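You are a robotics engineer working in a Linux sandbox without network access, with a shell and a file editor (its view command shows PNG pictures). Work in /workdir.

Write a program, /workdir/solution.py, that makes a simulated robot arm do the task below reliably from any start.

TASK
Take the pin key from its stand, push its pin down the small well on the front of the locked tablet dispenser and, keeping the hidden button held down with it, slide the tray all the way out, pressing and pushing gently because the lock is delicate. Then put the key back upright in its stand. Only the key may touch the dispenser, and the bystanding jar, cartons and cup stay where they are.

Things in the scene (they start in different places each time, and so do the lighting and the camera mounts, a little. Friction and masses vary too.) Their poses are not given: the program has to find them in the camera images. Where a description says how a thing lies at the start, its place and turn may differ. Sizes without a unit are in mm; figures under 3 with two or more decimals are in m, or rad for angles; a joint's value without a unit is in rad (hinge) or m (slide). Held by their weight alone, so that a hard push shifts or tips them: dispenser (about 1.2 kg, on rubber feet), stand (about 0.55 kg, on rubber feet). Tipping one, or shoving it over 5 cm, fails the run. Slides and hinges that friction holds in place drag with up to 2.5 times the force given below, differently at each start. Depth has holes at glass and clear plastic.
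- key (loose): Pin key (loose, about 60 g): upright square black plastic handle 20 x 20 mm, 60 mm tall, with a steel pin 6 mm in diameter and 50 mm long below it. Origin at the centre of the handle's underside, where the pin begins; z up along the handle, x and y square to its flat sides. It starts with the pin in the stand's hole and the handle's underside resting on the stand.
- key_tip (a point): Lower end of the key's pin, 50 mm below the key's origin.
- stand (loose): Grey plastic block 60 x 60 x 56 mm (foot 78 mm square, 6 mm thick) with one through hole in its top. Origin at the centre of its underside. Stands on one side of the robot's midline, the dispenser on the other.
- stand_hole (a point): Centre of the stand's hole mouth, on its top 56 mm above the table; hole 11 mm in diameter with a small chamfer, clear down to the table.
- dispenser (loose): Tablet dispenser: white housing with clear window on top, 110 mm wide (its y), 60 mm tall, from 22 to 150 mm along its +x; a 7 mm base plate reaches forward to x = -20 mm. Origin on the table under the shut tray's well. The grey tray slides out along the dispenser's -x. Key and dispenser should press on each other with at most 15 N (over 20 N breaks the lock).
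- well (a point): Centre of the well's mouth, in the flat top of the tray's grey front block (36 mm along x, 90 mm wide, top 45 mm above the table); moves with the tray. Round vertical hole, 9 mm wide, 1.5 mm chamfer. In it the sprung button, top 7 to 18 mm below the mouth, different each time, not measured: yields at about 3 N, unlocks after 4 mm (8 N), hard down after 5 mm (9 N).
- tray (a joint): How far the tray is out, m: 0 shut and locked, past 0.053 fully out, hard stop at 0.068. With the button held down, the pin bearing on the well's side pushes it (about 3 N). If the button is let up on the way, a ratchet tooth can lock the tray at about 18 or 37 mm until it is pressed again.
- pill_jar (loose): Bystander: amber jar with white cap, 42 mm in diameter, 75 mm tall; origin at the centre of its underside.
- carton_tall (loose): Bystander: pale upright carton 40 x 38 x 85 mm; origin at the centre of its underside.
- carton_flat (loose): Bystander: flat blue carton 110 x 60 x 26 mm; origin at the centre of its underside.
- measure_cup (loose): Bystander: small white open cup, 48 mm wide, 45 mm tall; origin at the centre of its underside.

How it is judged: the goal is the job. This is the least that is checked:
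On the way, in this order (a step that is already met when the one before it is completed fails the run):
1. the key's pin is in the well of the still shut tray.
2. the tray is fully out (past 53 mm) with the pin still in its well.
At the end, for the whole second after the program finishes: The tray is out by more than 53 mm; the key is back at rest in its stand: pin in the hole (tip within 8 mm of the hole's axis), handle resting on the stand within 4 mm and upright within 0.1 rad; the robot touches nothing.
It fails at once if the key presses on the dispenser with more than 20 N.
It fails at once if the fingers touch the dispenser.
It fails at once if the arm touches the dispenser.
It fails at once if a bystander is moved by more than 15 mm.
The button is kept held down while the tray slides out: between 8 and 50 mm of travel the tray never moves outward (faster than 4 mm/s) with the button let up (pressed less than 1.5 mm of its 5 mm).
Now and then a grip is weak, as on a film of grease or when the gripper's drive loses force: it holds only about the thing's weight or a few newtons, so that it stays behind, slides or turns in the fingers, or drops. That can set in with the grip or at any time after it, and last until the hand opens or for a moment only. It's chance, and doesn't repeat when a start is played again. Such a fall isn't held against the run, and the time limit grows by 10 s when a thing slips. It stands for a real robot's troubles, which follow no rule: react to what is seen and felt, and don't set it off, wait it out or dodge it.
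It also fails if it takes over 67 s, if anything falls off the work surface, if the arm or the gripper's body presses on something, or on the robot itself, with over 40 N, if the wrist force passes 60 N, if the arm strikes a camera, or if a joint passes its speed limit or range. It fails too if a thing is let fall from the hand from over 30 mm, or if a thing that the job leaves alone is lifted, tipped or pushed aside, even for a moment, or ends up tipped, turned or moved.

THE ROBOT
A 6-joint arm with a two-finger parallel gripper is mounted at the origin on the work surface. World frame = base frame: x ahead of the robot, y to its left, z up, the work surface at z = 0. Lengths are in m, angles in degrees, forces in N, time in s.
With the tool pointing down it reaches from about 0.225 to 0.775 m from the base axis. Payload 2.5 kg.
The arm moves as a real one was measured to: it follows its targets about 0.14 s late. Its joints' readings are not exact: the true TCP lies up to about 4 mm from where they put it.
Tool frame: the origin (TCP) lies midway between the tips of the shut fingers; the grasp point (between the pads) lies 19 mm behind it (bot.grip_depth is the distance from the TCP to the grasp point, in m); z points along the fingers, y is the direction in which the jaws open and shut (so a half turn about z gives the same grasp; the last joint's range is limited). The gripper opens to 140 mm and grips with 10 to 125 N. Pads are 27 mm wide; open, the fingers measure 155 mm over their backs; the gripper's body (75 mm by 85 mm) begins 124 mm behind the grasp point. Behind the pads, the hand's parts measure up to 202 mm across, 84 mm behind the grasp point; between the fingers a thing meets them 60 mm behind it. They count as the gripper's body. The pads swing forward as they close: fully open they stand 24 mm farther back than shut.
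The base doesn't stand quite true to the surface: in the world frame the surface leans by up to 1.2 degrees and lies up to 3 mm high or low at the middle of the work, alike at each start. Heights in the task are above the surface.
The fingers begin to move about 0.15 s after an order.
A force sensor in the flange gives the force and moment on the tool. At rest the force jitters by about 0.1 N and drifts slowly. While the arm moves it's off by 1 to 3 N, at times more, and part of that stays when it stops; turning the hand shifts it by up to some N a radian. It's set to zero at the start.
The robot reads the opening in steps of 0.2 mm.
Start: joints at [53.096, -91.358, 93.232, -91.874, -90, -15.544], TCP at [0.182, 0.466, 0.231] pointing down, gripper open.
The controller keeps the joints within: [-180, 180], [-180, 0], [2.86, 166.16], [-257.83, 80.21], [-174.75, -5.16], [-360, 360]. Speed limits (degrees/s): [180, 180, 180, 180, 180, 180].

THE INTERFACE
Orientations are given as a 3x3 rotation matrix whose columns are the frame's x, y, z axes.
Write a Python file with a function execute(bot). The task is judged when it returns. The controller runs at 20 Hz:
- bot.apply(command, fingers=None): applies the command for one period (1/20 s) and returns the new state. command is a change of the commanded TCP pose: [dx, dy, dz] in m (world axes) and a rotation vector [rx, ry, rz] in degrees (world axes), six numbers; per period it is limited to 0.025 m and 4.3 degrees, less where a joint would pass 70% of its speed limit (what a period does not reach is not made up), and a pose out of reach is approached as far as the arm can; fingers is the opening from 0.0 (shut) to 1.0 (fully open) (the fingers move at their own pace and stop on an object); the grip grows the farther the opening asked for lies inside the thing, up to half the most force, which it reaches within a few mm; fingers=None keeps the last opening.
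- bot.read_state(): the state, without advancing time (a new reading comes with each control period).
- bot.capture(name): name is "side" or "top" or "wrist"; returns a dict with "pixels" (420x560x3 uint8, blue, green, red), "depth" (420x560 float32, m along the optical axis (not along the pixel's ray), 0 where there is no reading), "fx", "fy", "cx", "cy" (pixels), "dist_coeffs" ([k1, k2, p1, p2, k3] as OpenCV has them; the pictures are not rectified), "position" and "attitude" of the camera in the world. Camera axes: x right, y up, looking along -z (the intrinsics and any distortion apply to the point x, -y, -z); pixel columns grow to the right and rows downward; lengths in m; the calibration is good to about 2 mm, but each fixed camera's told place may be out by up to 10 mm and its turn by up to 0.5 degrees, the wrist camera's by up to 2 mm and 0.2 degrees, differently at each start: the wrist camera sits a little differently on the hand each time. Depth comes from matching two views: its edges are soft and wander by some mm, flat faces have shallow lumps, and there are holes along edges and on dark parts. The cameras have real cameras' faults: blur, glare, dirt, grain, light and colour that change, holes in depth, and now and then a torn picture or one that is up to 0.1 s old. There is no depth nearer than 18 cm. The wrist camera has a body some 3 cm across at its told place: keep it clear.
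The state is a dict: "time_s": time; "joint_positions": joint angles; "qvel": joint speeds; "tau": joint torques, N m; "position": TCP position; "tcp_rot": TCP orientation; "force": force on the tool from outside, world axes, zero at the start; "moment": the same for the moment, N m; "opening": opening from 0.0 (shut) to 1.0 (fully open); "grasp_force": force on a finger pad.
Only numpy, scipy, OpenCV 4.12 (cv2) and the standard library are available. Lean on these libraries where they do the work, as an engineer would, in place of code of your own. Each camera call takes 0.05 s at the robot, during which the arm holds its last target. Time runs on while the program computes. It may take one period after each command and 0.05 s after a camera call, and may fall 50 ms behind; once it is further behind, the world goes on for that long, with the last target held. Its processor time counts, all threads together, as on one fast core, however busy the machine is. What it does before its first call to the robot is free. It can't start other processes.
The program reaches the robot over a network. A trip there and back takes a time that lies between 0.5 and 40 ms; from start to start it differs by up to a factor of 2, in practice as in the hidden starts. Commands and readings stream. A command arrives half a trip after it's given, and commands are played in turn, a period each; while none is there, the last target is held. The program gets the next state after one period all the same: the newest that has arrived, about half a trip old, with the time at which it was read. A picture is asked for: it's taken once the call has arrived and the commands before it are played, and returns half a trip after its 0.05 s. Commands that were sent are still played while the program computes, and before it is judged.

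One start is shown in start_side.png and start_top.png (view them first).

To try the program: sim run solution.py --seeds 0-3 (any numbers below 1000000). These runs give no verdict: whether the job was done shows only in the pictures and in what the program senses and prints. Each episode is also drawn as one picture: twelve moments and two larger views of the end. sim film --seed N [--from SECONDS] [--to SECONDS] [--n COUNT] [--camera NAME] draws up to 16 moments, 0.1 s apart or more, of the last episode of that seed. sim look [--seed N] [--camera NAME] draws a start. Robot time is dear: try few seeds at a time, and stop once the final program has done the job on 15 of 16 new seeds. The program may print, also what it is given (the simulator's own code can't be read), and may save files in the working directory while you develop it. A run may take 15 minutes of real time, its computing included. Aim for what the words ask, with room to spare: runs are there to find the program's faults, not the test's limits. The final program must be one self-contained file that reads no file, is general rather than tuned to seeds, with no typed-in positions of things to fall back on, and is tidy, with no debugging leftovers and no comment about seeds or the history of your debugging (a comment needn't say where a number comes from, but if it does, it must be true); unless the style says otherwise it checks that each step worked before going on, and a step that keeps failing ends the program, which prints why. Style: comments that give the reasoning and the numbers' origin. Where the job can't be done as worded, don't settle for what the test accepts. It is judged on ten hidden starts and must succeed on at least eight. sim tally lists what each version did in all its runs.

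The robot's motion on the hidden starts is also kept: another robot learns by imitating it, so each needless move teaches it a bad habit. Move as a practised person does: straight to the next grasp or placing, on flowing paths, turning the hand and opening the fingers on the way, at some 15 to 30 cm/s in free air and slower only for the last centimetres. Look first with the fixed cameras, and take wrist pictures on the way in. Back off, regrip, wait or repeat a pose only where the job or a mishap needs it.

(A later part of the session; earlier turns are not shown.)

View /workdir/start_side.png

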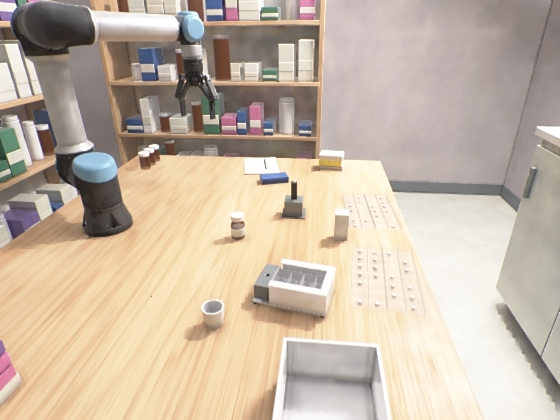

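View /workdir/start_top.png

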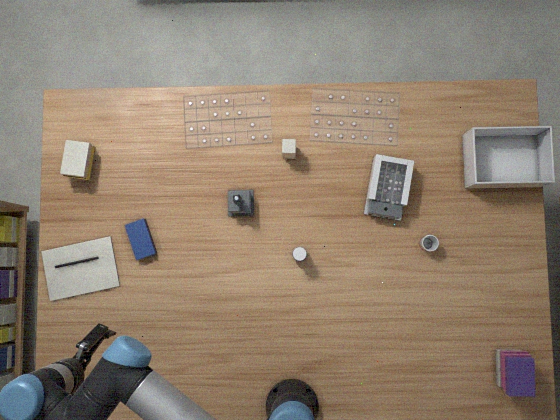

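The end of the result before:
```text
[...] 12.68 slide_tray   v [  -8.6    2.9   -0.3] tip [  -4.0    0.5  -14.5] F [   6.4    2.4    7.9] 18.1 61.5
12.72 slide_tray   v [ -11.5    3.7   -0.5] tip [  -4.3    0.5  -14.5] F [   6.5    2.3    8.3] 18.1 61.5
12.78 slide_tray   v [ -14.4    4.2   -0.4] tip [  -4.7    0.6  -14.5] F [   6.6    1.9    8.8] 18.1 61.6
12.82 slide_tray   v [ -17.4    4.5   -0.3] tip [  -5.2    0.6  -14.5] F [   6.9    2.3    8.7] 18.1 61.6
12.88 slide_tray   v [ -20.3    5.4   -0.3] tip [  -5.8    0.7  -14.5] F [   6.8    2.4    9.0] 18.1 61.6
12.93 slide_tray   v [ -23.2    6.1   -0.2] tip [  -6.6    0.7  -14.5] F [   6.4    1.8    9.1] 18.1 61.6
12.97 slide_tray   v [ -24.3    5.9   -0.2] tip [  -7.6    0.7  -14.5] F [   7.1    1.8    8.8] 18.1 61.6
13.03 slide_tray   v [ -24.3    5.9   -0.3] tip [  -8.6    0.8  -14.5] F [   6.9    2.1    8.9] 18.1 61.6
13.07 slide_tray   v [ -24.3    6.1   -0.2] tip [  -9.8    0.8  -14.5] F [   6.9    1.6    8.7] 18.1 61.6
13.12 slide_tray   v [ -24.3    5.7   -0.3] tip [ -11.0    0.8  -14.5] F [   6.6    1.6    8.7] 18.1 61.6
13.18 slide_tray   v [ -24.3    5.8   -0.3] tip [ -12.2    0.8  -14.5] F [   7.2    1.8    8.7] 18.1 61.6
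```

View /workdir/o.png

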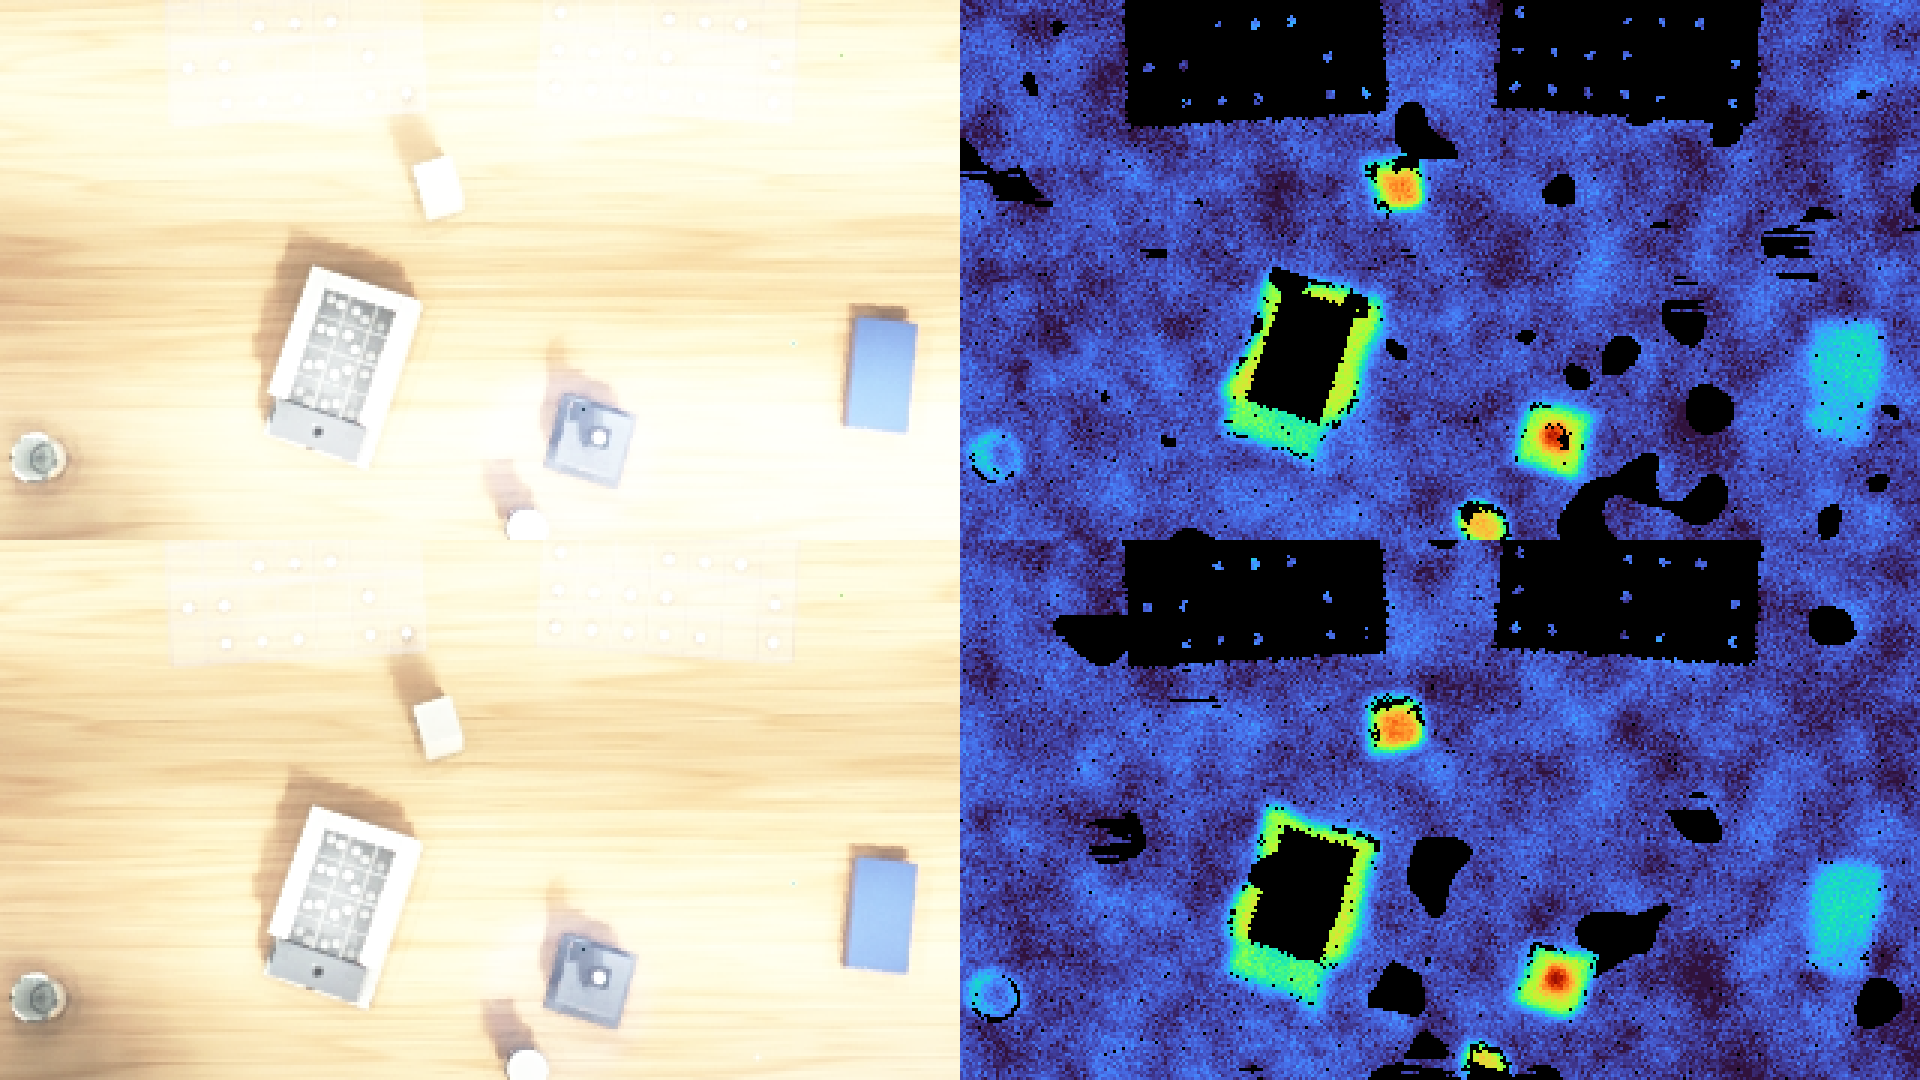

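```bash
cd /workdir; cat > sq.py <<'E'
import pickle,sys
g=pickle.load(open(sys.argv[1],'rb'));p=0
for n,c,f,s,e in g['log']:
    if abs(s['grasp_force']-p)>3:print('%.2f'%s['time_s'],n,f,round(s['grasp_force'],1),round(s['opening']*140,1),e and (e[0]*1e3).round(1));p=s['grasp_force']
E
python3 sq.py d/r50862.pkl; python3 tr.py d/r50862.pkl 16.2 19.6; python3 tr.py d/r37218.pkl 5.2 11 2
```

```text
3.89 close 0.0 61.1 18.0 [  0.2  -0.  -50.5]
4.19 take_key 0.0 21.8 19.3 [ -0.3   0.  -47.6]
4.30 carry_to 0.0 18.3 19.4 [ -1.4   0.  -40.6]
10.72 press_button 0.0 67.3 18.3 [  0.   -0.1 -17.1]
17.70 open 0.39999999999999997 0.0 26.2 [  0.2   0.  -52.1]
18.56 close 0.0 61.0 18.1 [ -1.2  -0.  -50.3]
18.81 take_key 0.0 30.2 19.1 [ -1.6   0.  -49.4]
18.86 take_key 0.0 25.4 19.3 [ -1.7   0.  -47.4]
25.48 press_button 0.0 67.0 18.3 [ -0.3  -0.3 -17.6]
32.37 open 0.39999999999999997 0.0 26.4 [  0.1   0.  -51.9]
33.23 close 0.0 61.0 18.1 [ -1.2  -0.  -50.5]
52.30 open 0.39999999999999997 0.0 26.0 [  0.1   0.  -52.1]
16.20 put_back     v [   0.2   -0.3  -50.6] tip [  -0.0    0.0  -14.6] F [   0.5    0.1    0.1] 18.3 65.7
16.25 put_back     v [   0.2   -0.3  -52.4] tip [  -0.0    0.0  -16.9] F [  -0.2   -0.2    0.4] 18.3 65.7
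16.30 put_back     v [   0.2   -0.3  -54.0] tip [  -0.0    0.0  -19.3] F [   0.4   -0.0   -0.4] 18.3 65.7
16.35 put_back     v [   0.3   -0.3  -55.3] tip [  -0.0    0.0  -21.8] F [   0.7   -0.3   -0.1] 18.3 65.7
16.40 put_back     v [   0.3   -0.3  -56.5] tip [  -0.0    0.0  -24.5] F [   0.4   -0.3   -0.2] 18.3 65.7
16.45 put_back     v [   0.3   -0.3  -57.5] tip [  -0.0    0.0  -27.2] F [   0.4   -0.7   -0.0] 18.3 65.7
16.50 put_back     v [   0.3   -0.3  -58.3] tip [  -0.0    0.0  -29.9] F [  -0.2   -0.5    0.1] 18.3 65.7
16.55 put_back     v [   0.3   -0.3  -59.0] tip [  -0.0    0.0  -32.8] F [   0.8    0.8    0.0] 18.3 65.7
16.60 put_back     v [   0.3   -0.4  -59.6] tip [  -0.0    0.0  -35.6] F [   0.3    0.6    0.1] 18.3 65.7
16.65 put_back     v [   0.2   -0.3  -44.4] tip [  -0.0    0.0  -38.6] F [   0.9    0.5   -0.3] 18.3 65.7
16.70 put_back     v [   0.1   -0.2  -25.9] tip [  -0.1    0.0  -41.4] F [   0.7   -0.1   -0.2] 18.3 65.7
16.75 put_back     v [   0.1   -0.1  -15.1] tip [  -0.1    0.0  -43.8] F [   0.0    0.2    0.3] 18.3 65.7
16.80 put_back     v [   0.0   -0.1   -8.8] tip [  -0.1    0.0  -45.6] F [  -0.2    0.4   -0.2] 18.3 65.7
16.85 put_back     v [   0.0   -0.0   -6.0] tip [  -0.2    0.0  -46.9] F [  -0.0   -0.5    0.2] 18.3 65.7
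16.90 put_back     v [   0.0   -0.0   -6.0] tip [  -0.1    0.0  -47.7] F [   0.3   -1.0    0.8] 18.3 65.7
16.95 put_back     v [   0.0   -0.0   -6.0] tip [  -0.1    0.0  -48.3] F [   0.3   -0.4    0.4] 18.3 65.7
17.00 put_back     v [   0.0   -0.0   -6.0] tip [  -0.1    0.0  -48.7] F [   0.5   -0.3    0.4] 18.3 65.7
17.05 put_back     v [   0.0   -0.0   -6.0] tip [  -0.1    0.0  -49.1] F [   0.5    0.1    0.1] 18.3 65.7
17.10 put_back     v [   0.0   -0.0   -6.0] tip [  -0.1    0.0  -49.4] F [   0.4    0.3    0.6] 18.3 65.7
17.15 put_back     v [   0.0   -0.0   -6.0] tip [  -0.1    0.0  -49.7] F [   0.5   -0.0    0.2] 18.3 65.7
17.20 put_back     v [   0.0   -0.0   -6.0] tip [  -0.1    0.0  -50.0] F [   0.4    0.1    0.3] 18.3 65.7
17.25 put_back     v [   0.0   -0.0   -6.0] tip [  -0.1    0.0  -50.3] F [   0.1    0.2    0.1] 18.3 65.7
17.30 put_back     v [   0.0   -0.0   -6.0] tip [  -0.1    0.0  -50.6] F [   0.3    0.4   -0.3] 18.3 65.7
17.35 put_back     v [   0.0   -0.0   -6.0] tip [  -0.1    0.0  -50.9] F [   0.3    0.4    0.0] 18.3 65.7
17.40 put_back     v [   0.0   -0.0   -6.0] tip [  -0.1    0.0  -51.2] F [   0.4    0.3    0.2] 18.3 65.7
17.45 put_back     v [   0.0   -0.0   -6.0] tip [  -0.1    0.0  -51.5] F [   0.4   -0.1    1.8] 18.3 65.9
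17.50 put_back     v [   0.0   -0.0   -6.0] tip [   0.0    0.0  -51.7] F [  -2.1    0.5    6.7] 18.3 66.4
17.55 open         v [   0.0    0.0    0.0] tip [   0.1    0.0  -51.7] F [  -3.3    0.4   10.0] 18.3 66.8
17.60 open         v [   0.0    0.0    0.0] tip [   0.2    0.0  -51.8] F [  -4.3    0.5   12.0] 18.3 67.1
17.65 open         v [   0.0    0.0    0.0] tip [   0.2    0.0  -51.8] F [  -4.8    0.3   12.6] 18.3 67.1
17.70 open         v [   0.0    0.0    0.0] tip [   0.2    0.0  -52.1] F [  -0.1    0.4    1.1] 26.2 0.0
17.75 open         v [   0.0    0.0    0.0] tip [   0.0    0.0  -52.4] F [  -0.2    0.7    0.8] 38.7 0.0
17.80 take_key     v [   0.0    0.0    0.0] tip [   0.0    0.0  -52.5] F [  -0.2    0.3    1.2] 51.1 0.0
17.85 take_key     v [   0.0    0.0    0.0] tip [   0.0   -0.0  -52.6] F [  -0.1    0.4    1.1] 55.9 0.0
17.96 take_key     v [  -0.7    0.0    3.6] tip [   0.1   -0.4  -51.7] F [   0.0    0.4    1.2] 55.9 0.0
18.01 take_key     v [  -5.5    0.0   26.9] tip [   0.1   -0.4  -51.6] F [  -0.1    0.2    0.9] 55.9 0.0
18.06 take_key     v [ -10.2    0.1   50.2] tip [  -0.0   -0.3  -51.4] F [   0.2   -0.2    0.6] 55.9 0.0
18.11 take_key     v [ -10.2    0.1   50.2] tip [  -0.3   -0.3  -50.4] F [   1.0   -0.2    0.1] 55.9 0.0
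18.16 take_key     v [  -5.5    0.0   26.9] tip [  -0.6   -0.3  -48.8] F [   0.5   -0.2    0.0] 55.9 0.0
18.21 take_key     v [  -0.7    0.0    3.6] tip [  -0.8   -0.2  -46.9] F [   0.3    0.0    0.4] 55.9 0.0
18.26 close        v [   0.0    0.0    0.0] tip [  -1.0   -0.0  -52.3] F [  -0.2    0.2    0.3] 55.9 0.0
18.31 close        v [   0.0    0.0    0.0] tip [  -1.1   -0.0  -51.3] F [   0.0   -0.0    0.2] 55.9 0.0
18.36 close        v [   0.0    0.0    0.0] tip [  -1.2   -0.0  -50.9] F [   0.2   -0.0   -0.2] 55.9 0.0
18.41 close        v [   0.0    0.0    0.0] tip [  -1.3    0.0  -50.7] F [   0.4   -0.3   -0.0] 48.1 0.0
18.46 close        v [   0.0    0.0    0.0] tip [  -1.4    0.0  -50.6] F [   0.5   -0.1    0.1] 35.7 0.0
18.51 close        v [   0.0    0.0    0.0] tip [  -1.4    0.0  -50.5] F [   0.4    0.4   -0.3] 23.2 0.0
18.56 close        v [   0.0    0.0    0.0] tip [  -1.2   -0.0  -50.3] F [   0.9   -0.2    1.3] 18.1 61.0
18.61 close        v [   0.0    0.0    0.0] tip [  -1.2   -0.0  -50.3] F [   0.8   -0.3    1.2] 18.1 61.1
18.66 take_key     v [  -0.0    0.0    2.6] tip [  -1.2   -0.0  -50.3] F [   0.6    0.1    1.3] 18.1 61.1
18.71 take_key     v [  -0.1    0.1   22.0] tip [  -1.2   -0.0  -50.3] F [   1.7   -0.1    0.3] 18.1 61.2
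18.76 take_key     v [  -0.3    0.3   55.6] tip [  -1.5    0.0  -50.2] F [   0.6    0.2   -0.9] 18.1 61.1
18.81 take_key     v [  -0.4    0.6   94.4] tip [  -1.6    0.0  -49.4] F [   0.7    0.4   -1.7] 19.1 30.2
18.86 take_key     v [  -0.6    0.8  128.0] tip [  -1.7    0.0  -47.4] F [   0.2   -0.0   -1.6] 19.3 25.4
18.97 carry_to     v [  -0.7    0.9  147.6] tip [  -1.4    0.0  -39.8] F [  -0.1   -0.6   -0.6] 19.3 24.7
19.02 carry_to     v [  -0.7    0.9  150.9] tip [  -1.6    0.0  -36.5] F [  -0.5   -0.3   -1.8] 19.3 24.7
19.07 carry_to     v [  -0.7    0.9  151.8] tip [  -1.7    0.0  -31.6] F [   0.2   -0.2   -2.0] 19.3 24.7
19.12 carry_to     v [  -0.7    0.9  151.8] tip [  -1.6    0.0  -25.5] F [  -0.1    0.7   -1.5] 19.3 24.7
19.17 carry_to     v [  -0.7    0.9  150.9] tip [  -1.5    0.0  -18.5] F [  -0.0   -0.5   -0.5] 19.3 24.7
19.22 carry_to     v [  -0.7    0.9  150.1] tip [  -1.4    0.0  -11.2] F [   0.2    0.1   -1.5] 19.3 24.7
19.27 carry_to     v [  -0.7    0.9  150.0] tip [  -1.4    0.0   -3.8] F [   0.6   -0.4   -0.6] 19.3 24.7
19.32 carry_to     v [  -0.7    0.9  150.0] tip [  -1.4    0.0    3.7] F [  -0.1   -0.3   -0.7] 19.3 24.7
19.37 carry_to     v [  -0.7    0.9  150.0] tip [  -1.3    0.0   11.2] F [   0.1   -0.3   -0.8] 19.3 24.7
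19.42 carry_to     v [  -0.7    0.9  149.9] tip [  -1.3    0.0   18.7] F [   0.7   -0.2    0.0] 19.3 24.7
19.47 carry_to     v [  -0.9   -2.0  138.1] tip [  -1.3    0.0   26.2] F [   0.0   -0.3   -0.3] 19.3 24.7
19.52 carry_to     v [  -3.0  -23.6  109.5] tip [  -1.3   -0.0   33.6] F [  -0.0   -0.4   -1.0] 19.3 24.7
19.57 carry_to     v [  -6.8  -63.4   71.8] tip [  -1.4   -0.3   40.5] F [  -0.7    0.4   -0.4] 19.3 24.7
5.20 take_key     v [   0.4   -0.6  -90.0] [ 465.8 -309.2  112.0] 55.9 0.0
5.30 take_key     v [   0.4   -0.6  -88.5] [ 465.9 -309.3  103.1] 55.9 0.0
5.40 take_key     v [   0.2   -0.4  -56.6] [ 465.9 -309.3   94.2] 55.9 0.0
5.50 take_key     v [   0.1   -0.1  -13.2] [ 465.9 -309.3   87.0] 55.9 0.0
5.60 close        v [   0.0    0.0    0.0] tip [  -0.1    0.1  -48.8] F [   0.1   -1.0    0.4] 55.9 0.0
5.70 close        v [   0.0    0.0    0.0] tip [  -0.1    0.0  -50.0] F [  -0.3   -1.3    0.2] 55.9 0.0
5.80 close        v [   0.0    0.0    0.0] tip [  -0.0    0.0  -50.2] F [  -0.4   -1.7    0.6] 35.7 0.0
5.90 close        v [   0.0    0.0    0.0] tip [   0.2   -0.0  -50.1] F [  -0.6    0.1    3.3] 18.1 60.8
6.00 take_key     v [  -0.0    0.0    2.6] tip [   0.1   -0.0  -50.1] F [  -0.4   -0.3    3.2] 18.1 60.8
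6.10 take_key     v [  -0.2    0.4   55.6] tip [   0.0    0.1  -49.9] F [   0.4   -1.2   -1.3] 18.1 60.8
6.20 take_key     v [  -0.5    0.8  128.0] tip [  -0.1    0.2  -47.2] F [   0.4   -1.2   -2.5] 18.1 60.8
6.37 carry_to     v [  -0.6    1.0  150.8] tip [  -2.9   -1.5  -35.9] F [   0.2   -0.7   -2.8] 18.1 60.9
6.47 carry_to     v [  -0.6    1.0  151.5] tip [  -3.0   -1.4  -25.1] F [   0.2   -1.4   -0.6] 18.1 60.9
6.57 carry_to     v [  -0.6    1.0  150.1] tip [  -2.8   -1.6  -10.9] F [   0.1   -1.3   -1.6] 18.1 60.9
6.67 carry_to     v [  -0.6    1.0  150.0] tip [  -2.7   -1.6    3.9] F [   0.4   -2.0   -1.3] 18.1 60.9
6.77 carry_to     v [  -0.6    1.0  149.8] tip [  -2.7   -1.6   18.9] F [   0.2   -1.7   -1.0] 18.1 60.9
6.87 carry_to     v [   4.3   24.7  108.1] tip [  -2.7   -1.6   33.8] F [  -0.4   -1.4   -0.2] 18.1 60.9
6.97 carry_to     v [  22.5  113.4   32.7] tip [  -2.7   -0.4   46.7] F [   0.7   -2.1   -0.5] 18.1 60.9
7.07 carry_to     v [  42.9  214.5   -1.2] tip [  -3.0    6.5   54.2] F [   0.8   -2.6   -0.3] 18.1 60.9
7.17 carry_to     v [  52.8  264.2   -1.5] tip [  -3.8   22.3   56.6] F [   0.2   -3.2   -1.6] 18.1 60.9
7.27 carry_to     v [  52.9  264.7   -1.5] tip [  -4.8   45.4   57.3] F [   0.4   -3.2   -0.6] 18.1 60.9
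7.37 carry_to     v [  52.9  264.7   -1.5] tip [  -6.0   71.6   57.5] F [  -0.0   -1.6   -0.9] 18.1 60.9
7.47 carry_to     v [  52.9  264.7   -1.5] tip [  -7.3   98.4   57.5] F [  -0.1   -0.5   -1.0] 18.1 60.9
7.57 carry_to     v [  52.9  264.7   -1.5] tip [  -8.6  125.4   57.5] F [  -0.5   -1.2   -0.4] 18.1 60.9
7.67 carry_to     v [  52.9  264.7   -1.5] tip [  -9.9  152.5   57.5] F [   1.1   -1.7   -0.6] 18.1 60.9
7.77 carry_to     v [  52.9  264.7   -1.5] tip [ -11.2  179.5   57.5] F [  -0.0   -1.6   -0.6] 18.1 60.9
7.87 carry_to     v [  52.9  264.7   -1.5] tip [ -12.5  206.5   57.5] F [   0.4   -1.9   -0.4] 18.1 60.9
7.97 carry_to     v [  52.9  264.7   -1.5] tip [ -13.8  233.6   57.5] F [   0.1   -2.8   -0.1] 18.1 60.9
8.07 carry_to     v [  52.9  264.7   -1.5] tip [ -15.0  260.6   57.5] F [   0.2   -2.1   -0.8] 18.1 60.9
8.17 carry_to     v [  52.9  264.7   -1.5] tip [  11.2 -236.6   70.0] F [  -0.5   -0.4    0.1] 18.1 60.9
8.27 carry_to     v [  52.9  264.7   -1.5] tip [   9.9 -209.5   70.0] F [  -0.2   -0.4   -0.8] 18.1 60.9
8.37 carry_to     v [  52.9  264.7   -1.5] tip [   8.6 -182.5   70.0] F [  -0.8   -0.8   -0.5] 18.1 60.9
8.47 carry_to     v [  52.9  264.7   -1.5] tip [   7.3 -155.4   70.0] F [   0.3   -1.1   -0.4] 18.1 60.9
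8.57 carry_to     v [  52.9  264.7   -1.5] tip [   6.1 -128.4   70.0] F [  -0.0   -1.8   -0.7] 18.1 60.9
8.67 carry_to     v [  52.9  264.7   -1.5] tip [   4.8 -101.3   70.0] F [  -0.3   -1.4    0.1] 18.1 60.9
8.77 carry_to     v [  49.6  248.3   -1.4] tip [   3.5  -74.3   70.1] F [  -0.9   -1.3   -1.8] 18.1 60.9
8.87 carry_to     v [  33.1  165.5   -1.6] tip [   2.3  -48.2   70.1] F [  -0.7   -0.1   -1.2] 18.1 60.9
8.97 carry_to     v [  12.4   61.8  -15.2] tip [   1.1  -26.9   69.9] F [  -0.7    0.5   -1.2] 18.1 60.9
9.07 carry_to     v [   0.6    2.3  -34.2] tip [   0.4  -14.3   69.1] F [   0.1   -0.2    0.1] 18.1 60.9
9.23 carry_to     v [   0.7    2.1  -40.0] tip [  -0.3   -9.2   64.8] F [   0.3   -0.9   -0.6] 18.1 60.9
9.33 carry_to     v [   7.8   33.0  -40.6] tip [  -0.1   -8.4   62.6] F [   0.4   -1.4   -1.2] 18.1 60.9
9.43 carry_to     v [   4.3   17.6  -40.3] tip [  -0.1   -6.5   59.1] F [  -0.5   -0.9   -0.4] 18.1 60.9
9.53 carry_to     v [   0.2   -0.3  -41.0] tip [  -0.2   -4.2   55.1] F [  -0.4   -0.0   -0.5] 18.1 60.9
9.69 carry_to     v [   0.3   -0.4  -64.5] tip [  -0.2   -3.2   49.0] F [  -0.6   -0.6   -0.2] 18.1 60.9
9.79 carry_to     v [   0.6   -0.5 -122.6] tip [  -0.0   -3.1   45.1] F [  -0.2   -0.8    0.8] 18.1 60.9
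9.89 carry_to     v [   0.5   -0.5 -111.0] tip [   0.1   -3.0   36.5] F [  -0.4   -0.2    0.1] 18.1 60.9
9.99 carry_to     v [   0.3   -0.5  -74.8] tip [  -0.1   -2.9   25.5] F [  -0.9   -0.7   -1.0] 18.1 60.9
10.09 carry_to     v [   0.2   -0.4  -55.2] tip [  -0.2   -3.0   16.3] F [  -1.1   -0.8   -0.7] 18.1 60.9
10.19 carry_to     v [   0.1   -0.2  -27.4] tip [  -0.3   -3.0    9.5] F [  -0.1   -0.4   -0.3] 18.1 60.9
10.29 carry_to     v [   0.0   -0.0   -2.8] tip [  -0.2   -2.9    5.1] F [  -0.3   -0.1   -0.3] 18.1 60.9
10.39 enter        v [   0.0   -0.0   -6.0] tip [  -0.1   -0.0    3.5] F [  -0.1    0.0    0.1] 18.1 60.9
10.49 enter        v [   0.0   -0.0   -6.0] tip [  -0.1   -0.0    2.6] F [  -0.0   -0.1   -0.4] 18.1 60.9
10.59 enter        v [   0.0   -0.0   -6.0] tip [  -0.1   -0.0    2.0] F [  -0.3    0.1   -0.7] 18.1 60.9
10.69 enter        v [   0.0   -0.0   -6.0] tip [  -0.0   -0.0    1.4] F [  -0.6   -0.3   -0.6] 18.1 60.9
10.79 enter        v [   0.0   -0.0   -6.0] tip [  -0.0   -0.0    0.8] F [   0.3   -0.2    1.0] 18.1 60.9
10.89 enter        v [   0.0   -0.0   -6.0] tip [  -0.0   -0.0    0.2] F [   0.0   -0.4    0.9] 18.1 60.9
10.99 enter        v [   0.0   -0.0   -5.8] tip [  -0.0   -0.0   -0.4] F [  -0.0   -0.2    1.2] 18.1 60.9
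```

```bash
cd /workdir; python3 - <<'E'
s=open('solution.py').read()
def rep(a,b):
    global s
    assert s.count(a)==1,a
    s=s.replace(a,b)
def between(a,b,new):
    global s
    i=s.index(a);j=s.index(b,i);s=s[:i]+new+s[j:]
rep('''    def look(self, camera="wrist"):
        return View(self.bot.capture(camera), self.level)
''','''    def look(self, camera="wrist"):
        shot = self.bot.capture(camera)
        if camera == "top":
            # Glare punches holes in the depth, in other places each time: fill them from a twin.
            twin = self.bot.capture(camera)["depth"]
            shot = dict(shot, depth=np.where(shot["depth"] > 0, shot["depth"], twin))
        return View(shot, self.level)
''')
between("    layers = np.dstack([~seen","    # Map everything","""    layers = np.dstack([~seen, seen & (height > 0.03) & (height < 0.135),
                        np.where(seen, height.clip(0, 0.135), 0), view.tone]).astype(np.float32)
""")
rep("hole, raised, floor, tone =","hole, raised, height, tone =")
between("    # The stand is the only dark","    stand = points[peak","""    # The stand is the only island that is 56 mm high all over 60 mm, with a peak (the key) on it.
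    # The tall carton and the jar come nearest, but are narrower and paler.
    def fraction(level, inner, outer):
        return mean(level, inner, outer) / (mean(1 - hole, inner, outer) + 0.1)

    darker = np.clip(3 * (mean(tone, 0.05, 0.06) - mean(tone, 0, 0.028)), 0, 1)
    peaked = np.clip((cv2.dilate(height, np.ones((11, 11))) - 0.065) / 0.025, 0, 1)
    score = (fraction(raised, 0.015, 0.031) * (1 - fraction(raised, 0.05, 0.06)) ** 2
             * (0.5 + 0.5 * darker) * peaked * reachable)
    DBG.append((score, points))  # DBG
    if score.max() < 0.4:
        raise Retry("the top camera does not show the stand")
""")
rep("UP = np.array","DBG = []  # DBG\nUP = np.array")
rep("FIRM_SQUEEZE = 30.0 ","FIRM_SQUEEZE = 45.0 ")
between("CAP_IN_HAND = 0.042","OPEN =","""# Where the cap should be in the hand. 42 mm up puts the grasp point amid 40 mm of gripped handle;
# the wrist camera sees the jaws' midline at x = -2 mm on average.
CAP_IN_HAND = np.array([-0.002, 0.0, 0.042])
""")
between("    def take_key(self):","    def carry_to",'''    def take_key(self):
        arm = self.arm
        arm.fingers = OPEN

        def aim(cap, yaw, clearance=0.0, speed=FAST):
            yaw = arm.goal[3] + wrap(yaw - arm.goal[3], np.pi / 2)
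            grasp = cap - attitude(yaw, 0) @ CAP_IN_HAND
            return arm.head_for(grasp + clearance * UP, yaw, 0, speed)

        # Two pictures on the way down: the first gives the turn, the second the last millimetre.
        lowest = -np.inf
        if np.linalg.norm(arm.pose[:2] - self.stand[:2]) > 0.01 or abs(arm.pose[4]) > 0.2:
            arm.follow(arm.head_for(np.r_[self.stand[:2], 0.19], self.yaw, 0), overlap=0.3)
            arm.head_to_height(0.135, speed=0.065)
            arm.dwell(0.35)
            cap, yaw = self.see_key(0.028)
            lowest = cap[2]
            arm.follow(aim(cap, yaw, clearance=0.054))
            aim(cap, yaw, speed=0.09)
        arm.dwell(0.1)
        cap, yaw = self.see_key(0.012)
        # On the way down a late picture shows things too low, so the higher reading is kept.
        aim(np.r_[cap[:2], max(cap[2], lowest)], yaw)
        arm.finish()
        self.grip, self.needs_regrip = Grip(CAP_IN_HAND), False
        arm.close()
        # Check the grip while the pin is still in the stand, where a slip does no harm. The hole's
        # shadow hides the handle's edge here, so the lean is left for later.
        self.lift()
        for tick in range(12):
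            if arm.squeeze < FIRM_SQUEEZE:
                raise Slipped("the fingers have lost their force")
            if tick == 6 and self.check_slide() > 0.004:
                raise Slipped("the key stays behind in the stand")
            arm.tick()

''')
rep('''    def see_key(self, search):''','''    def check_slide(self):
        return sight(self.arm, lambda view: self.measure_grip(view, with_lean=False))

    def see_key(self, search):''')
rep('''        view, hole = see_hole(hole, 0.008)
''','''        _, closer = see_hole(hole, 0.008)
        hole = np.r_[closer[:2], max(closer[2], hole[2])]      # as in take_key
''')
between("            stroke = 0.0 if touched","            # Run down the soft",'''            stroke = 0.0 if touched is None else depth - touched
            # The sensor may be 1 N out, so the stroke must agree that the button is down.
            if push[2] > HOLD_FORCE - 0.3 and stroke > 0.0045:
                return
            if push[2] > HOLD_FORCE + 2.0:
                raise Retry("the pin jams before the button is down")
            # A slip shows as travel without force: 3 N short of the spring's, or no button at all.
            if touched is None:
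                slipping = depth > DEEPEST_BUTTON + 0.003
            else:
                slipping = push[2] < BUTTON_RATE * stroke or arm.squeeze < FIRM_SQUEEZE
            if slipping:
                raise Slipped("the grip is too weak to press the button")
            if arm.position[2] < self.well[2] - WELL_TOP + HOUSING_TOP + 0.008:
                raise Slipped("the key has slid so far that the fingers near the housing")
''')
rep("DEEPEST_PRESS = 0.023       # the button lies at most 18 mm down and travels 5 mm","DEEPEST_BUTTON = 0.018")
rep("        speed = 0.0\n","        speed, drag = 0.0, -self.push() @ out\n")
between("            # Below 4.8 N","                arm.tick(((",'''            # Below 4.8 N the button would be less than 1.5 mm down.
            let_up = push[2] < 5.5 or arm.squeeze < FIRM_SQUEEZE
            if let_up or np.linalg.norm(push) > 14.5:
''')
between("            rise = 0.0003","        raise Retry(\"the tray does not get",'''            # Hold the press within a band. The drag bends the arm upward, taking about 0.3 N of
            # press per newton, which 0.025 mm per newton puts back.
            excess = push[2] - np.clip(push[2], HOLD_FORCE - 0.3, HOLD_FORCE + 0.7)
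            rise = 0.0003 * excess * PERIOD - 0.000025 * (-push @ out - drag)
            drag = -push @ out
            arm.tick(speed * PERIOD * out + rise * UP + give_way((push @ across) * across, 1.0))
''')
between("    def ease_off(self):","    def open_tray",'''    def ease_off(self, rise):
        """Let the pin's sideways load go while rising: on its own that would add to the press."""
        self.arm.dwell(0.1)
        return self.arm.head_for(self.arm.position + rise * UP, speed=0.03)

    def regrip_in_well(self):
        """Renew the grip with the pin standing on the button, too briefly for the key to topple."""
        arm = self.arm
        arm.follow(self.ease_off(max(self.push()[2] - 3.0, 0.2) / BUTTON_RATE))
        arm.dwell(0.1)
        arm.fingers = 0.024 / FULL_OPENING
        arm.dwell(0.1)
        arm.close()
        # The tip has stayed in the well, so the cap's place tells how the key now leans.
        tip = self.grip.tip
        self.check_slide()
        self.grip = Grip(self.grip.cap, np.arcsin((tip[1] - self.grip.cap[1]) / KEY_LENGTH))
        print("regrip lean", np.degrees(self.grip.lean))  # DBG
        if abs(self.grip.lean) > 0.08:
            raise Slipped("the key leans in the fingers")

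''')
between("        try:\n            self.press_button()","        arm.follow(self.lift(), overlap",'''        # One slip is mended on the spot. After a second the key goes back to its stand for that.
        for first_try in (True, False):
            try:
                self.press_button()
                self.slide_tray()
                break
            except Slipped as mishap:
                if not first_try:
                    raise
                print(f"{arm.time:.1f} s: {mishap}; gripping anew")
                self.regrip_in_well()
            finally:
                self.well = np.r_[self.tip()[:2], self.well[2]]
        arm.follow(self.ease_off(0.006), overlap=0.2)
''')
between("    def ease_off_in_place","    # ---- The stand","")
between("        offset = self.tip() - self.stand","    def withdraw",'''        offset = self.tip() - self.stand
        if np.hypot(*offset[:2]) > 0.007 or offset[2] > -0.005:
            self.stand = self.carry_to(self.stand, STAND_TOP, STAND_HOLE_RADIUS)
            self.enter(self.stand, 0.012)
        else:
            self.bias = arm.force
        checked, sink = False, 0.01
        for _ in range(80):
            push, left = self.push(), self.tip()[2] - (self.stand[2] - PIN_LENGTH)
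            pending = arm.position[2] - arm.pose[2]
            if left < 0.025 and not checked:
                # Had the key slid down unseen, its handle would land early, at speed.
                checked = True
                self.check_slide()
                continue
            # A key that slides in the fingers gets seated too, though it hardly pushes back.
            if left < -0.003 or left < 0.004 and push[2] > 2.5:
                arm.fingers = OPEN
                arm.tick(pending * UP)
                arm.open()
                return
            if push[2] > 8.0:
                arm.tick(pending * UP)
                break
            sink = np.clip((left - pending - 0.001) / 0.2, 0.006, min(sink + 0.015, 0.07))
            arm.tick(give_way(push, 2.0) - sink * PERIOD * UP)
        self.lift()
        arm.finish()
        raise Retry("the key does not go all the way into the stand")

''')
between("                arm.halt()\n                if isinstance(mishap, Lost)","        raise Failure(\"too many",'''                self.recover(mishap)
''')
rep("    def run(self):",'''    def recover(self, mishap):
        """Come to rest in a state from which the job can go on."""
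        arm = self.arm
        arm.halt()
        if isinstance(mishap, Lost):
            raise Failure("lost")
        if not arm.holding:
            arm.open()
            return
        self.needs_regrip |= isinstance(mishap, Slipped)
        if np.linalg.norm(self.tip() - self.well) < 0.04:
            arm.follow(self.ease_off(0.006), overlap=0.2)
        else:
            arm.dwell(0.2)
            self.check_slide()

    def run(self):''')
open('solution.py','w').write(s)
E
cat > t5.py <<'E'
import pickle,glob,time
from solution import *
np.set_printoptions(precision=0,suppress=True,linewidth=200)
for f in sorted(glob.glob('d/*.pkl')):
    g=pickle.load(open(f,'rb'))
    T=g['top'] if 'top' in g else [c for n,c,s in g['pics'] if n=='top'];T=T if isinstance(T,list) else [T]
    c=dict(T[0],depth=np.where(T[0]['depth']>0,T[0]['depth'],T[min(1,len(T)-1)]['depth']))
    s,w,a=survey(View(c,np.eye(3)));sc,P=DBG[-1]
    print(f,len(T),s[:2]*1e3,w[:2]*1e3,round(np.degrees(a)),sc.max().round(2),sc[np.linalg.norm(P-s,axis=2)>.05].max().round(2))
E
python3 t5.py
```

```text
d/e481.pkl 1 [488. 186.] [ 562. -103.] -10 0.89 0.36
d/e565.pkl 1 [ 563. -228.] [444. 260.] -6 0.79 0.33
d/g0.pkl 2 [539. 105.] [ 561. -270.] 2 0.86 0.42
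d/g1.pkl 2 [ 548. -168.] [562. 259.] -18 0.88 0.33
d/g2.pkl 2 [584. -60.] [535. 190.] -18 0.87 0.31
d/g3.pkl 2 [644. 135.] [ 514. -286.] 18 0.86 0.31
d/g4.pkl 2 [ 656. -195.] [580. 127.] -18 0.88 0.42
d/g5.pkl 2 [539. 285.] [ 418. -148.] -10 0.79 0.34
d/h481.pkl 1 [488. 186.] [ 562. -103.] -10 0.89 0.36
d/h583.pkl 1 [ 581. -144.] [424. 334.] 10 0.82 0.31
d/r21041.pkl 1 [584. 123.] [ 446. -176.] -14 0.81 0.26
d/r37218.pkl 1 [ 467. -300.] [563. 205.] -14 0.75 0.35
d/r50616.pkl 1 [ 473. -267.] [457. 184.] -18 0.87 0.32
d/r50862.pkl 1 [533. 246.] [ 485. -256.] 14 0.82 0.23
d/r62602.pkl 1 [656. 180.] [ 571. -151.] -10 0.83 0.34
d/r83044.pkl 3 [ 422. -114.] [427. 151.] -18 0.58 0.44
d/r89861.pkl 1 [ 581. -144.] [424. 334.] 10 0.81 0.3
```

```bash
cd /workdir; sed -i 's/fraction(raised, 0.015, 0.031) \* (1 - fraction(raised, 0.05, 0.06)) \*\* 2/fraction(raised, 0.022, 0.034) * (1 - fraction(raised, 0.05, 0.06))/' solution.py; python3 t5.py
```

```text
d/e481.pkl 1 [488. 186.] [ 562. -103.] -10 0.82 0.53
d/e565.pkl 1 [ 563. -228.] [444. 260.] -6 0.69 0.45
d/g0.pkl 2 [539. 108.] [ 561. -270.] 2 0.77 0.6
d/g1.pkl 2 [ 545. -165.] [562. 259.] -18 0.8 0.49
d/g2.pkl 2 [584. -63.] [535. 190.] -18 0.75 0.44
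d/g3.pkl 2 [644. 135.] [ 514. -286.] 18 0.74 0.43
d/g4.pkl 2 [ 653. -201.] [580. 127.] -18 0.84 0.48
d/g5.pkl 2 [539. 288.] [ 418. -148.] -10 0.72 0.39
d/h481.pkl 1 [488. 186.] [ 562. -103.] -10 0.82 0.53
d/h583.pkl 1 [ 581. -144.] [424. 334.] 10 0.69 0.34
d/r21041.pkl 1 [587. 123.] [ 446. -176.] -14 0.73 0.33
d/r37218.pkl 1 [ 464. -303.] [563. 205.] -14 0.7 0.46
d/r50616.pkl 1 [ 473. -267.] [457. 184.] -18 0.79 0.45
d/r50862.pkl 1 [539. 246.] [ 485. -256.] 14 0.71 0.36
d/r62602.pkl 1 [656. 180.] [ 571. -151.] -10 0.77 0.47
d/r83044.pkl 3 [ 422. -114.] [427. 151.] -18 0.5 0.45
d/r89861.pkl 1 [ 581. -144.] [424. 334.] 10 0.66 0.38
```

```bash
cd /workdir; python3 - <<'E'
s=open('solution.py').read()
i=s.index("    # The stand is the only island");j=s.index("    # The dispenser's clear window")
s=s[:i]+s[j:]
s=s.replace('''    return stand, centre - window_x''','''
    # Beside it, the stand is the only island that is 60 mm across and carries a peak, the key.
    # The tall carton and the jar come nearest, but are narrower and paler.
    def raised_share(inner, outer):
        return mean(raised, inner, outer) / (mean(1 - hole, inner, outer) + 0.1)

    island = raised_share(0.020, 0.032) * (1 - raised_share(0.05, 0.06))
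    peaked = np.clip((cv2.dilate(height, np.ones((11, 11))) - 0.065) / 0.025, 0, 1)
    darker = np.clip(4 * (mean(tone, 0.05, 0.06) - mean(tone, 0, 0.028)), 0, 1)
    apart = np.linalg.norm(points - centre, axis=2) > 0.11
    score = island * peaked * (0.5 + 0.5 * darker) * reachable * apart
    DBG.append((score, points, island, darker))  # DBG
    if score.max() < 0.35:
        raise Retry("the top camera does not show the stand")
    return points[peak(score)], centre - window_x''')
open('solution.py','w').write(s)
E
sed -i 's/sc,P=DBG/sc,P,I,D=DBG/' t5.py; echo "    k=peak(sc);j=peak(sc*(np.linalg.norm(P-s,axis=2)>.05));print('      %.2f %.2f | %.2f %.2f'%(I[k],D[k],I[j],D[j]),P[j]*1e3)" >> t5.py; python3 t5.py | paste - -
```

```text
d/e481.pkl 1 [488. 186.] [ 562. -103.] -10 0.88 0.6	      0.88 1.00 | 0.60 1.00 [ 125. -624.   56.]
d/e565.pkl 1 [ 563. -228.] [444. 260.] -6 0.85 0.51	      0.85 1.00 | 0.64 0.58 [ 128. -633.   60.]
d/g0.pkl 2 [539. 108.] [ 561. -270.] 2 0.88 0.64	      0.88 1.00 | 0.64 1.00 [ 125. -633.   65.]
d/g1.pkl 2 [ 548. -168.] [562. 259.] -18 0.86 0.57	      0.86 1.00 | 0.58 0.95 [ 137. -621.   53.]
d/g2.pkl 2 [584. -63.] [535. 190.] -18 0.85 0.52	      0.85 1.00 | 0.57 0.82 [ 125. -621.   55.]
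d/g3.pkl 2 [644. 135.] [ 514. -286.] 18 0.83 0.52	      0.83 1.00 | 0.56 0.85 [ 125. -606.   48.]
d/g4.pkl 2 [ 653. -201.] [580. 127.] -18 0.91 0.51	      0.91 1.00 | 0.77 0.33 [ 107. -624.   49.]
d/g5.pkl 2 [539. 285.] [ 418. -148.] -10 0.88 0.46	      0.88 1.00 | 0.53 0.71 [ 125. -621.   50.]
d/h481.pkl 1 [488. 186.] [ 562. -103.] -10 0.88 0.6	      0.88 1.00 | 0.60 1.00 [ 125. -624.   56.]
d/h583.pkl 1 [ 578. -147.] [424. 334.] 10 0.84 0.39	      0.84 1.00 | 0.40 0.97 [ 125. -591.   57.]
d/r21041.pkl 1 [587. 120.] [ 446. -176.] -14 0.88 0.38	      0.88 1.00 | 0.38 1.00 [ 125. -576.   55.]
d/r37218.pkl 1 [ 467. -300.] [563. 205.] -14 0.84 0.53	      0.88 0.90 | 0.63 0.70 [ 128. -621.   50.]
d/r50616.pkl 1 [ 476. -267.] [457. 184.] -18 0.87 0.52	      0.87 1.00 | 0.52 1.00 [ 101. -597.   54.]
d/r50862.pkl 1 [539. 246.] [ 485. -256.] 14 0.88 0.39	      0.88 1.00 | 0.51 0.56 [ 125. -600.   58.]
d/r62602.pkl 1 [659. 183.] [ 571. -151.] -10 0.87 0.54	      0.87 1.00 | 0.62 0.76 [ 137. -618.   58.]
d/r83044.pkl 3 [ 422. -114.] [427. 151.] -18 0.61 0.45	      0.85 0.43 | 0.89 0.00 [ 101. -630.   52.]
d/r89861.pkl 1 [ 581. -144.] [424. 334.] 10 0.8 0.44	      0.80 1.00 | 0.45 0.94 [ 140. -627.   57.]
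```

```bash
cd /workdir; python3 - <<'E'
s=open('solution.py').read()
def rep(a,b):
    global s
    assert s.count(a)==1,a
    s=s.replace(a,b)
def between(a,b,new):
    global s
    i=s.index(a);j=s.index(b,i);s=s[:i]+new+s[j:]
rep("    reachable = (reach > 0.225) & (reach < 0.85)\n","    in_front = (reach > 0.225) & (reach < 0.85) & (points[..., 0] > reach * np.cos(np.radians(65)))\n")
s=s.replace("* reachable","* in_front")
rep('''class Lost(Retry):
    """The key is neither in the fingers nor in its stand."""''','''class Dropped(Retry):
    """The key has left the fingers."""


class Missing(Retry):
    """The key is not standing in its stand."""''')
rep('raise Lost("the key left','raise Dropped("the key left');rep('raise Lost("the key is not','raise Missing("the key is not')
rep('''class Grip:''','''def find_lying_key(view, near, search):
    """Centre of the handle of a key that lies on the table, and the direction of its pin."""
    cloud = view.cloud()
    height = np.where(view.depth > 0, view.heights(cloud), 0).astype(np.float32)
    points = grid(view.above_table(near, 2 * HANDLE_HALF), search, 0.001)
    level, tone = view.sample(points, height), view.sample(points)
    flat_top = ((level > 0.015) & (level < 0.025)).astype(np.uint8)
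    flat_top = cv2.morphologyEx(flat_top, cv2.MORPH_CLOSE, np.ones((3, 3)))
    flat_top = cv2.morphologyEx(flat_top, cv2.MORPH_OPEN, np.ones((9, 9)))
    count, labels = cv2.connectedComponents(flat_top)
    for label in range(1, count):
        face = points[labels == label]
        variance, axes = np.linalg.eigh(np.cov(face[:, :2].T))
        width, length = np.sqrt(12 * variance)      # of an evenly filled rectangle
        if not (0.012 < width < 0.030 and 0.048 < length < 0.072
                and np.median(tone[labels == label]) < np.median(tone)):
            continue
        centre, axis = face.mean(0), np.r_[axes[:, 1], 0]
        # The pin shows as a low ridge beyond one end of the handle.
        ridge = cloud[(height > 0.004) & (height < 0.016)] - centre
        along = (ridge @ axis)[abs(ridge @ np.cross(UP, axis)) < 0.006]
        votes = np.sign(along[(abs(along) > 0.042) & (abs(along) < 0.078)]).sum()
        if abs(votes) > 20:
            return view.above_table(centre, HANDLE_HALF), axis * np.sign(votes)
    raise Retry("the key is not to be seen lying on the table")


class Grip:''')
rep('''        self.cap, self.lean = cap, lean
''','''        self.cap, self.lean = cap, lean
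        self.slanted = abs(lean) > 0.5      # picked up from the table; good only for the stand
''')
rep('''        grip = find_grip(self.arm.in_hand(view), self.grip)
''','''        if self.grip.slanted:
            return 0.0      # the cap then faces away from the camera
        grip = find_grip(self.arm.in_hand(view), self.grip)
''')
between("        # Aim 8 mm to the side","        self.aim_tip(np.r_[hover",'''        # The jaws go in line with the tray, which they then push squarely. A slanted hand is kept
        # side-on to the base and a little towards it, where the wrist stays within reach.
        yaw = np.arctan2(hole[1], hole[0]) + np.radians(20) if self.grip.slanted else self.yaw
        # Aim 8 mm to the side away from the camera, so that the key does not hide the hole.
        hover = np.r_[hole[:2], CARRY_HEIGHT] - 0.008 * heading(yaw + np.pi / 2)
        arm.follow(self.aim_tip(hover, yaw), overlap=0.25)
''')
rep('''        if on_sight:
            on_sight(view, hole)
        arm.follow(self.aim_tip(hole + 0.036 * UP, self.yaw))''','''        if refine_yaw:
            self.yaw = yaw = dispenser_yaw(view, hole, yaw)
        arm.follow(self.aim_tip(hole + 0.036 * UP, yaw))''')
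rep("on_sight=None","refine_yaw=False")
between("\n        def orient(view","        if self.shut_well is None:\n            self.shut_well","        self.well = self.carry_to(self.well, WELL_TOP, WELL_RADIUS, self.shut_well is None)\n")
between("    def withdraw(self):","def execute",'''    def withdraw(self):
        """Draw the open fingers back off the handle."""
        arm = self.arm
        arm.follow(arm.head_for(arm.pose[:3] + 0.065 * arm.axes[:, 2], speed=0.2))

    # ---- Mishaps ----

    def take_lying_key(self):
        """Grip a fallen key with the hand leant 35 degrees over its cap; 55 the other way will
        then stand it upright. A level hand would not clear the things around the stand."""
        arm = self.arm
        arm.fingers, lean = OPEN, np.radians(35)
        # The camera sees the table best some 5 cm to its own side of the fingers.
        spot = arm.position
        lookout = np.r_[spot[:2], 0.25] - 0.05 * heading(arm.pose[3] + np.pi / 2)
        if spot[2] < 0.14:
            arm.follow(arm.head_to_height(0.17), overlap=0.2)
        arm.follow(arm.head_for(lookout, lean=0))
        arm.dwell(0.2)

        def plan(view, near, search):
            centre, pin = find_lying_key(view, near, search)
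            yaw = arm.goal[3] + wrap(np.arctan2(-pin[0], pin[1]) - arm.goal[3], 2 * np.pi)
            # The pads' lower corners stay 5 mm above the table.
            axes = attitude(yaw, lean)
            grasp = centre + 0.006 * pin + 0.0025 * UP - CAP_IN_HAND[0] * axes[:, 0]
            cap = (centre - (HANDLE_LENGTH / 2 + CAP_RISE) * pin - grasp) @ axes
            # Fingers, then linkage and body, must be clear of all that stands higher than the key.
            cloud = view.cloud(2)[view.depth[::2, ::2] > 0]
            height = view.heights(cloud)
            x, y, z = ((cloud[(height > 0.024) & (height < 0.1)] - grasp) @ axes).T
            hit = np.where(z < 0.06, (abs(x) < 0.045) & (abs(y) < 0.02),
                           (abs(x) < 0.08) & (abs(y) < 0.04))
            wrist = np.hypot(*(grasp + 0.35 * axes[:, 2])[:2])
            if hit.sum() > 10 or not 0.25 < wrist < 0.82:
                raise Failure("the fallen key lies where the hand cannot get at it")
            return grasp, yaw, Grip(cap, np.pi / 2 - lean)

        grasp, yaw, _ = sight(arm, lambda view: plan(view, spot, 0.22))
        back = attitude(yaw, lean)[:, 2]
        arm.follow(arm.head_for(grasp + 0.14 * back, yaw, lean), overlap=0.2)
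        arm.follow(arm.head_for(grasp + 0.06 * back))
        arm.dwell(0.15)
        grasp, yaw, self.grip = sight(arm, lambda view: plan(view, grasp, 0.07))
        arm.follow(arm.head_for(grasp, yaw, speed=0.08))
        self.needs_regrip = True
        arm.close()
        self.key_is_lying = False

    def recover(self, mishap):
        """Come to rest in a state from which the job can go on."""
        arm = self.arm
        arm.halt()
        if arm.holding:
            self.needs_regrip |= isinstance(mishap, Slipped)
            if np.linalg.norm(self.tip() - self.well) < 0.04:
                arm.follow(self.ease_off(0.006), overlap=0.2)
            else:
                arm.dwell(0.2)
                self.check_slide()
            return
        # Empty fingers over the stand have most likely left the key in it.
        over_stand = np.linalg.norm(arm.position[:2] - self.stand[:2]) < 0.02
        if self.key_is_lying and not isinstance(mishap, (Slipped, Dropped)):
            raise Failure("the key is lost")
        self.key_is_lying = isinstance(mishap, Missing) or not over_stand
        arm.open()
        if isinstance(mishap, Dropped) and over_stand:
            arm.follow(arm.head_to_height(0.14))

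    def advance(self):
        """Take the job as far as it goes with one grip; True once it is done."""
        arm = self.arm
        if self.key_is_lying:
            self.take_lying_key()
        elif not arm.holding:
            self.take_key()
        if not (self.tray_out or self.needs_regrip):
            self.open_tray()
        self.put_back()
        if self.tray_out or self.grip.slanted:
            self.withdraw()
        if self.tray_out:
            arm.dwell(0.1)
            self.see_key(0.012)
        return self.tray_out

    def run(self):
        mishap = None
        for _ in range(10):
            try:
                if mishap:
                    self.recover(mishap)
                mishap = None
                if self.advance():
                    return
            except Retry as trouble:
                print(f"{self.arm.time:.1f} s: {trouble}")
                mishap = trouble
        raise Failure("too many mishaps")


''')
rep("        self.needs_regrip = False\n        self.bias","        self.needs_regrip = False\n        self.key_is_lying = False\n        self.bias")
open('solution.py','w').write(s)
E
cat solution.py hook.py > dev.py; python3 t5.py | paste - - | cut -c1-70; sim run dev.py --seeds 11,16-20 > log; python3 sm.py log
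```

```text
d/e481.pkl 1 [488. 186.] [ 562. -103.] -10 0.88 0.15	      0.88 1.00 |
d/e565.pkl 1 [ 563. -228.] [444. 260.] -6 0.85 0.19	      0.85 1.00 | 
d/g0.pkl 2 [539. 108.] [ 561. -270.] 2 0.88 0.25	      0.88 1.00 | 0.3
d/g1.pkl 2 [ 548. -168.] [562. 259.] -18 0.86 0.25	      0.86 1.00 | 0
d/g2.pkl 2 [584. -63.] [535. 190.] -18 0.85 0.22	      0.85 1.00 | 0.4
d/g3.pkl 2 [644. 135.] [ 514. -286.] 18 0.83 0.19	      0.83 1.00 | 0.
d/g4.pkl 2 [ 653. -201.] [580. 127.] -18 0.91 0.27	      0.91 1.00 | 0
d/g5.pkl 2 [539. 285.] [ 418. -148.] -10 0.88 0.29	      0.88 1.00 | 0
d/h481.pkl 1 [488. 186.] [ 562. -103.] -10 0.88 0.15	      0.88 1.00 |
d/h583.pkl 1 [ 578. -147.] [424. 334.] 10 0.84 0.24	      0.84 1.00 | 
d/r21041.pkl 1 [587. 120.] [ 446. -176.] -14 0.88 0.2	      0.88 1.00 
d/r37218.pkl 1 [ 467. -300.] [563. 205.] -14 0.84 0.18	      0.88 0.90
d/r50616.pkl 1 [ 476. -267.] [457. 184.] -18 0.87 0.21	      0.87 1.00
d/r50862.pkl 1 [539. 246.] [ 485. -256.] 14 0.88 0.18	      0.88 1.00 
d/r62602.pkl 1 [659. 183.] [ 571. -151.] -10 0.87 0.22	      0.87 1.00
d/r83044.pkl 3 [ 422. -114.] [427. 151.] -18 0.61 0.24	      0.85 0.43
d/r89861.pkl 1 [ 581. -144.] [424. 334.] 10 0.8 0.23	      0.80 1.00 |
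seed 11: ran (23.58 s, 0.13 s of it while the program computed)
  peaks : {'wrist_N': 11.19, 'joint_speed': 0.26}
    tray out by 62 mm
    Done: the tray is out and the key is back in its stand.
    d/r83044.pkl enter 1.8s max|F| 1.1 | press 2.2s max|F| 10.3 | slide 3.8s max|F| 12.1 minFz 7.2 Fx 5.7 Fy 2.2 | ease_ 0.1s max|F| 11.9 | put_b 1.4s max|F| 12.7
seed 16: ran (24.74 s, 0.12 s of it while the program computed)
  peaks : {'wrist_N': 11.2, 'joint_speed': 0.22}
    tray out by 62 mm
    Done: the tray is out and the key is back in its stand.
    d/r60135.pkl enter 1.8s max|F| 1.3 | press 2.3s max|F| 10.5 | slide 3.6s max|F| 11.6 minFz 7.7 Fx 4.9 Fy 1.8 | ease_ 0.1s max|F| 11.5 | put_b 1.4s max|F| 7.6
seed 17: ran (26.86 s, 0.18 s of it while the program computed)
  peaks : {'wrist_N': 10.71, 'joint_speed': 0.27}
    tray out by 62 mm
    Done: the tray is out and the key is back in its stand.
    d/r62102.pkl enter 1.8s max|F| 1.2 | press 3.4s max|F| 9.6 | slide 3.8s max|F| 12.1 minFz 6.7 Fx 7.0 Fy 2.0 | ease_ 0.1s max|F| 11.7 | put_b 1.5s max|F| 10.3
seed 18: ran (33.02 s, 0.18 s of it while the program computed)
  peaks : {'wrist_N': 11.29, 'joint_speed': 0.33}
    4.8 s: the fingers have lost their force
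    7.9 s: the fingers have lost their force
    10.6 s: the fingers have lost their force
    tray out by 63 mm
    Done: the tray is out and the key is back in its stand.
    d/r43904.pkl enter 1.8s max|F| 1.6 | press 2.4s max|F| 9.6 | slide 3.8s max|F| 11.9 minFz 6.0 Fx 6.6 Fy 1.4 | ease_ 0.1s max|F| 11.2 | put_b 4.8s max|F| 6.4
seed 19: ran (25.38 s, 0.1 s of it while the program computed)
  peaks : {'wrist_N': 12.49, 'joint_speed': 0.3}
    tray out by 62 mm
    Done: the tray is out and the key is back in its stand.
    d/r72271.pkl enter 1.8s max|F| 1.5 | press 2.7s max|F| 9.9 | slide 3.8s max|F| 13.7 minFz 5.7 Fx 10.5 Fy 0.8 | ease_ 0.1s max|F| 13.6 | put_b 1.4s max|F| 7.9
seed 20: ran (26.32 s, 0.11 s of it while the program computed)
  peaks : {'wrist_N': 11.17, 'joint_speed': 0.24}
    4.3 s: the fingers have lost their force
    tray out by 63 mm
    Done: the tray is out and the key is back in its stand.
    d/r95986.pkl enter 1.9s max|F| 2.2 | press 2.0s max|F| 9.8 | slide 3.7s max|F| 11.9 minFz 7.3 Fx 6.5 Fy 2.3 | ease_ 0.1s max|F| 11.5 | put_b 2.2s max|F| 7.1
6 run
```

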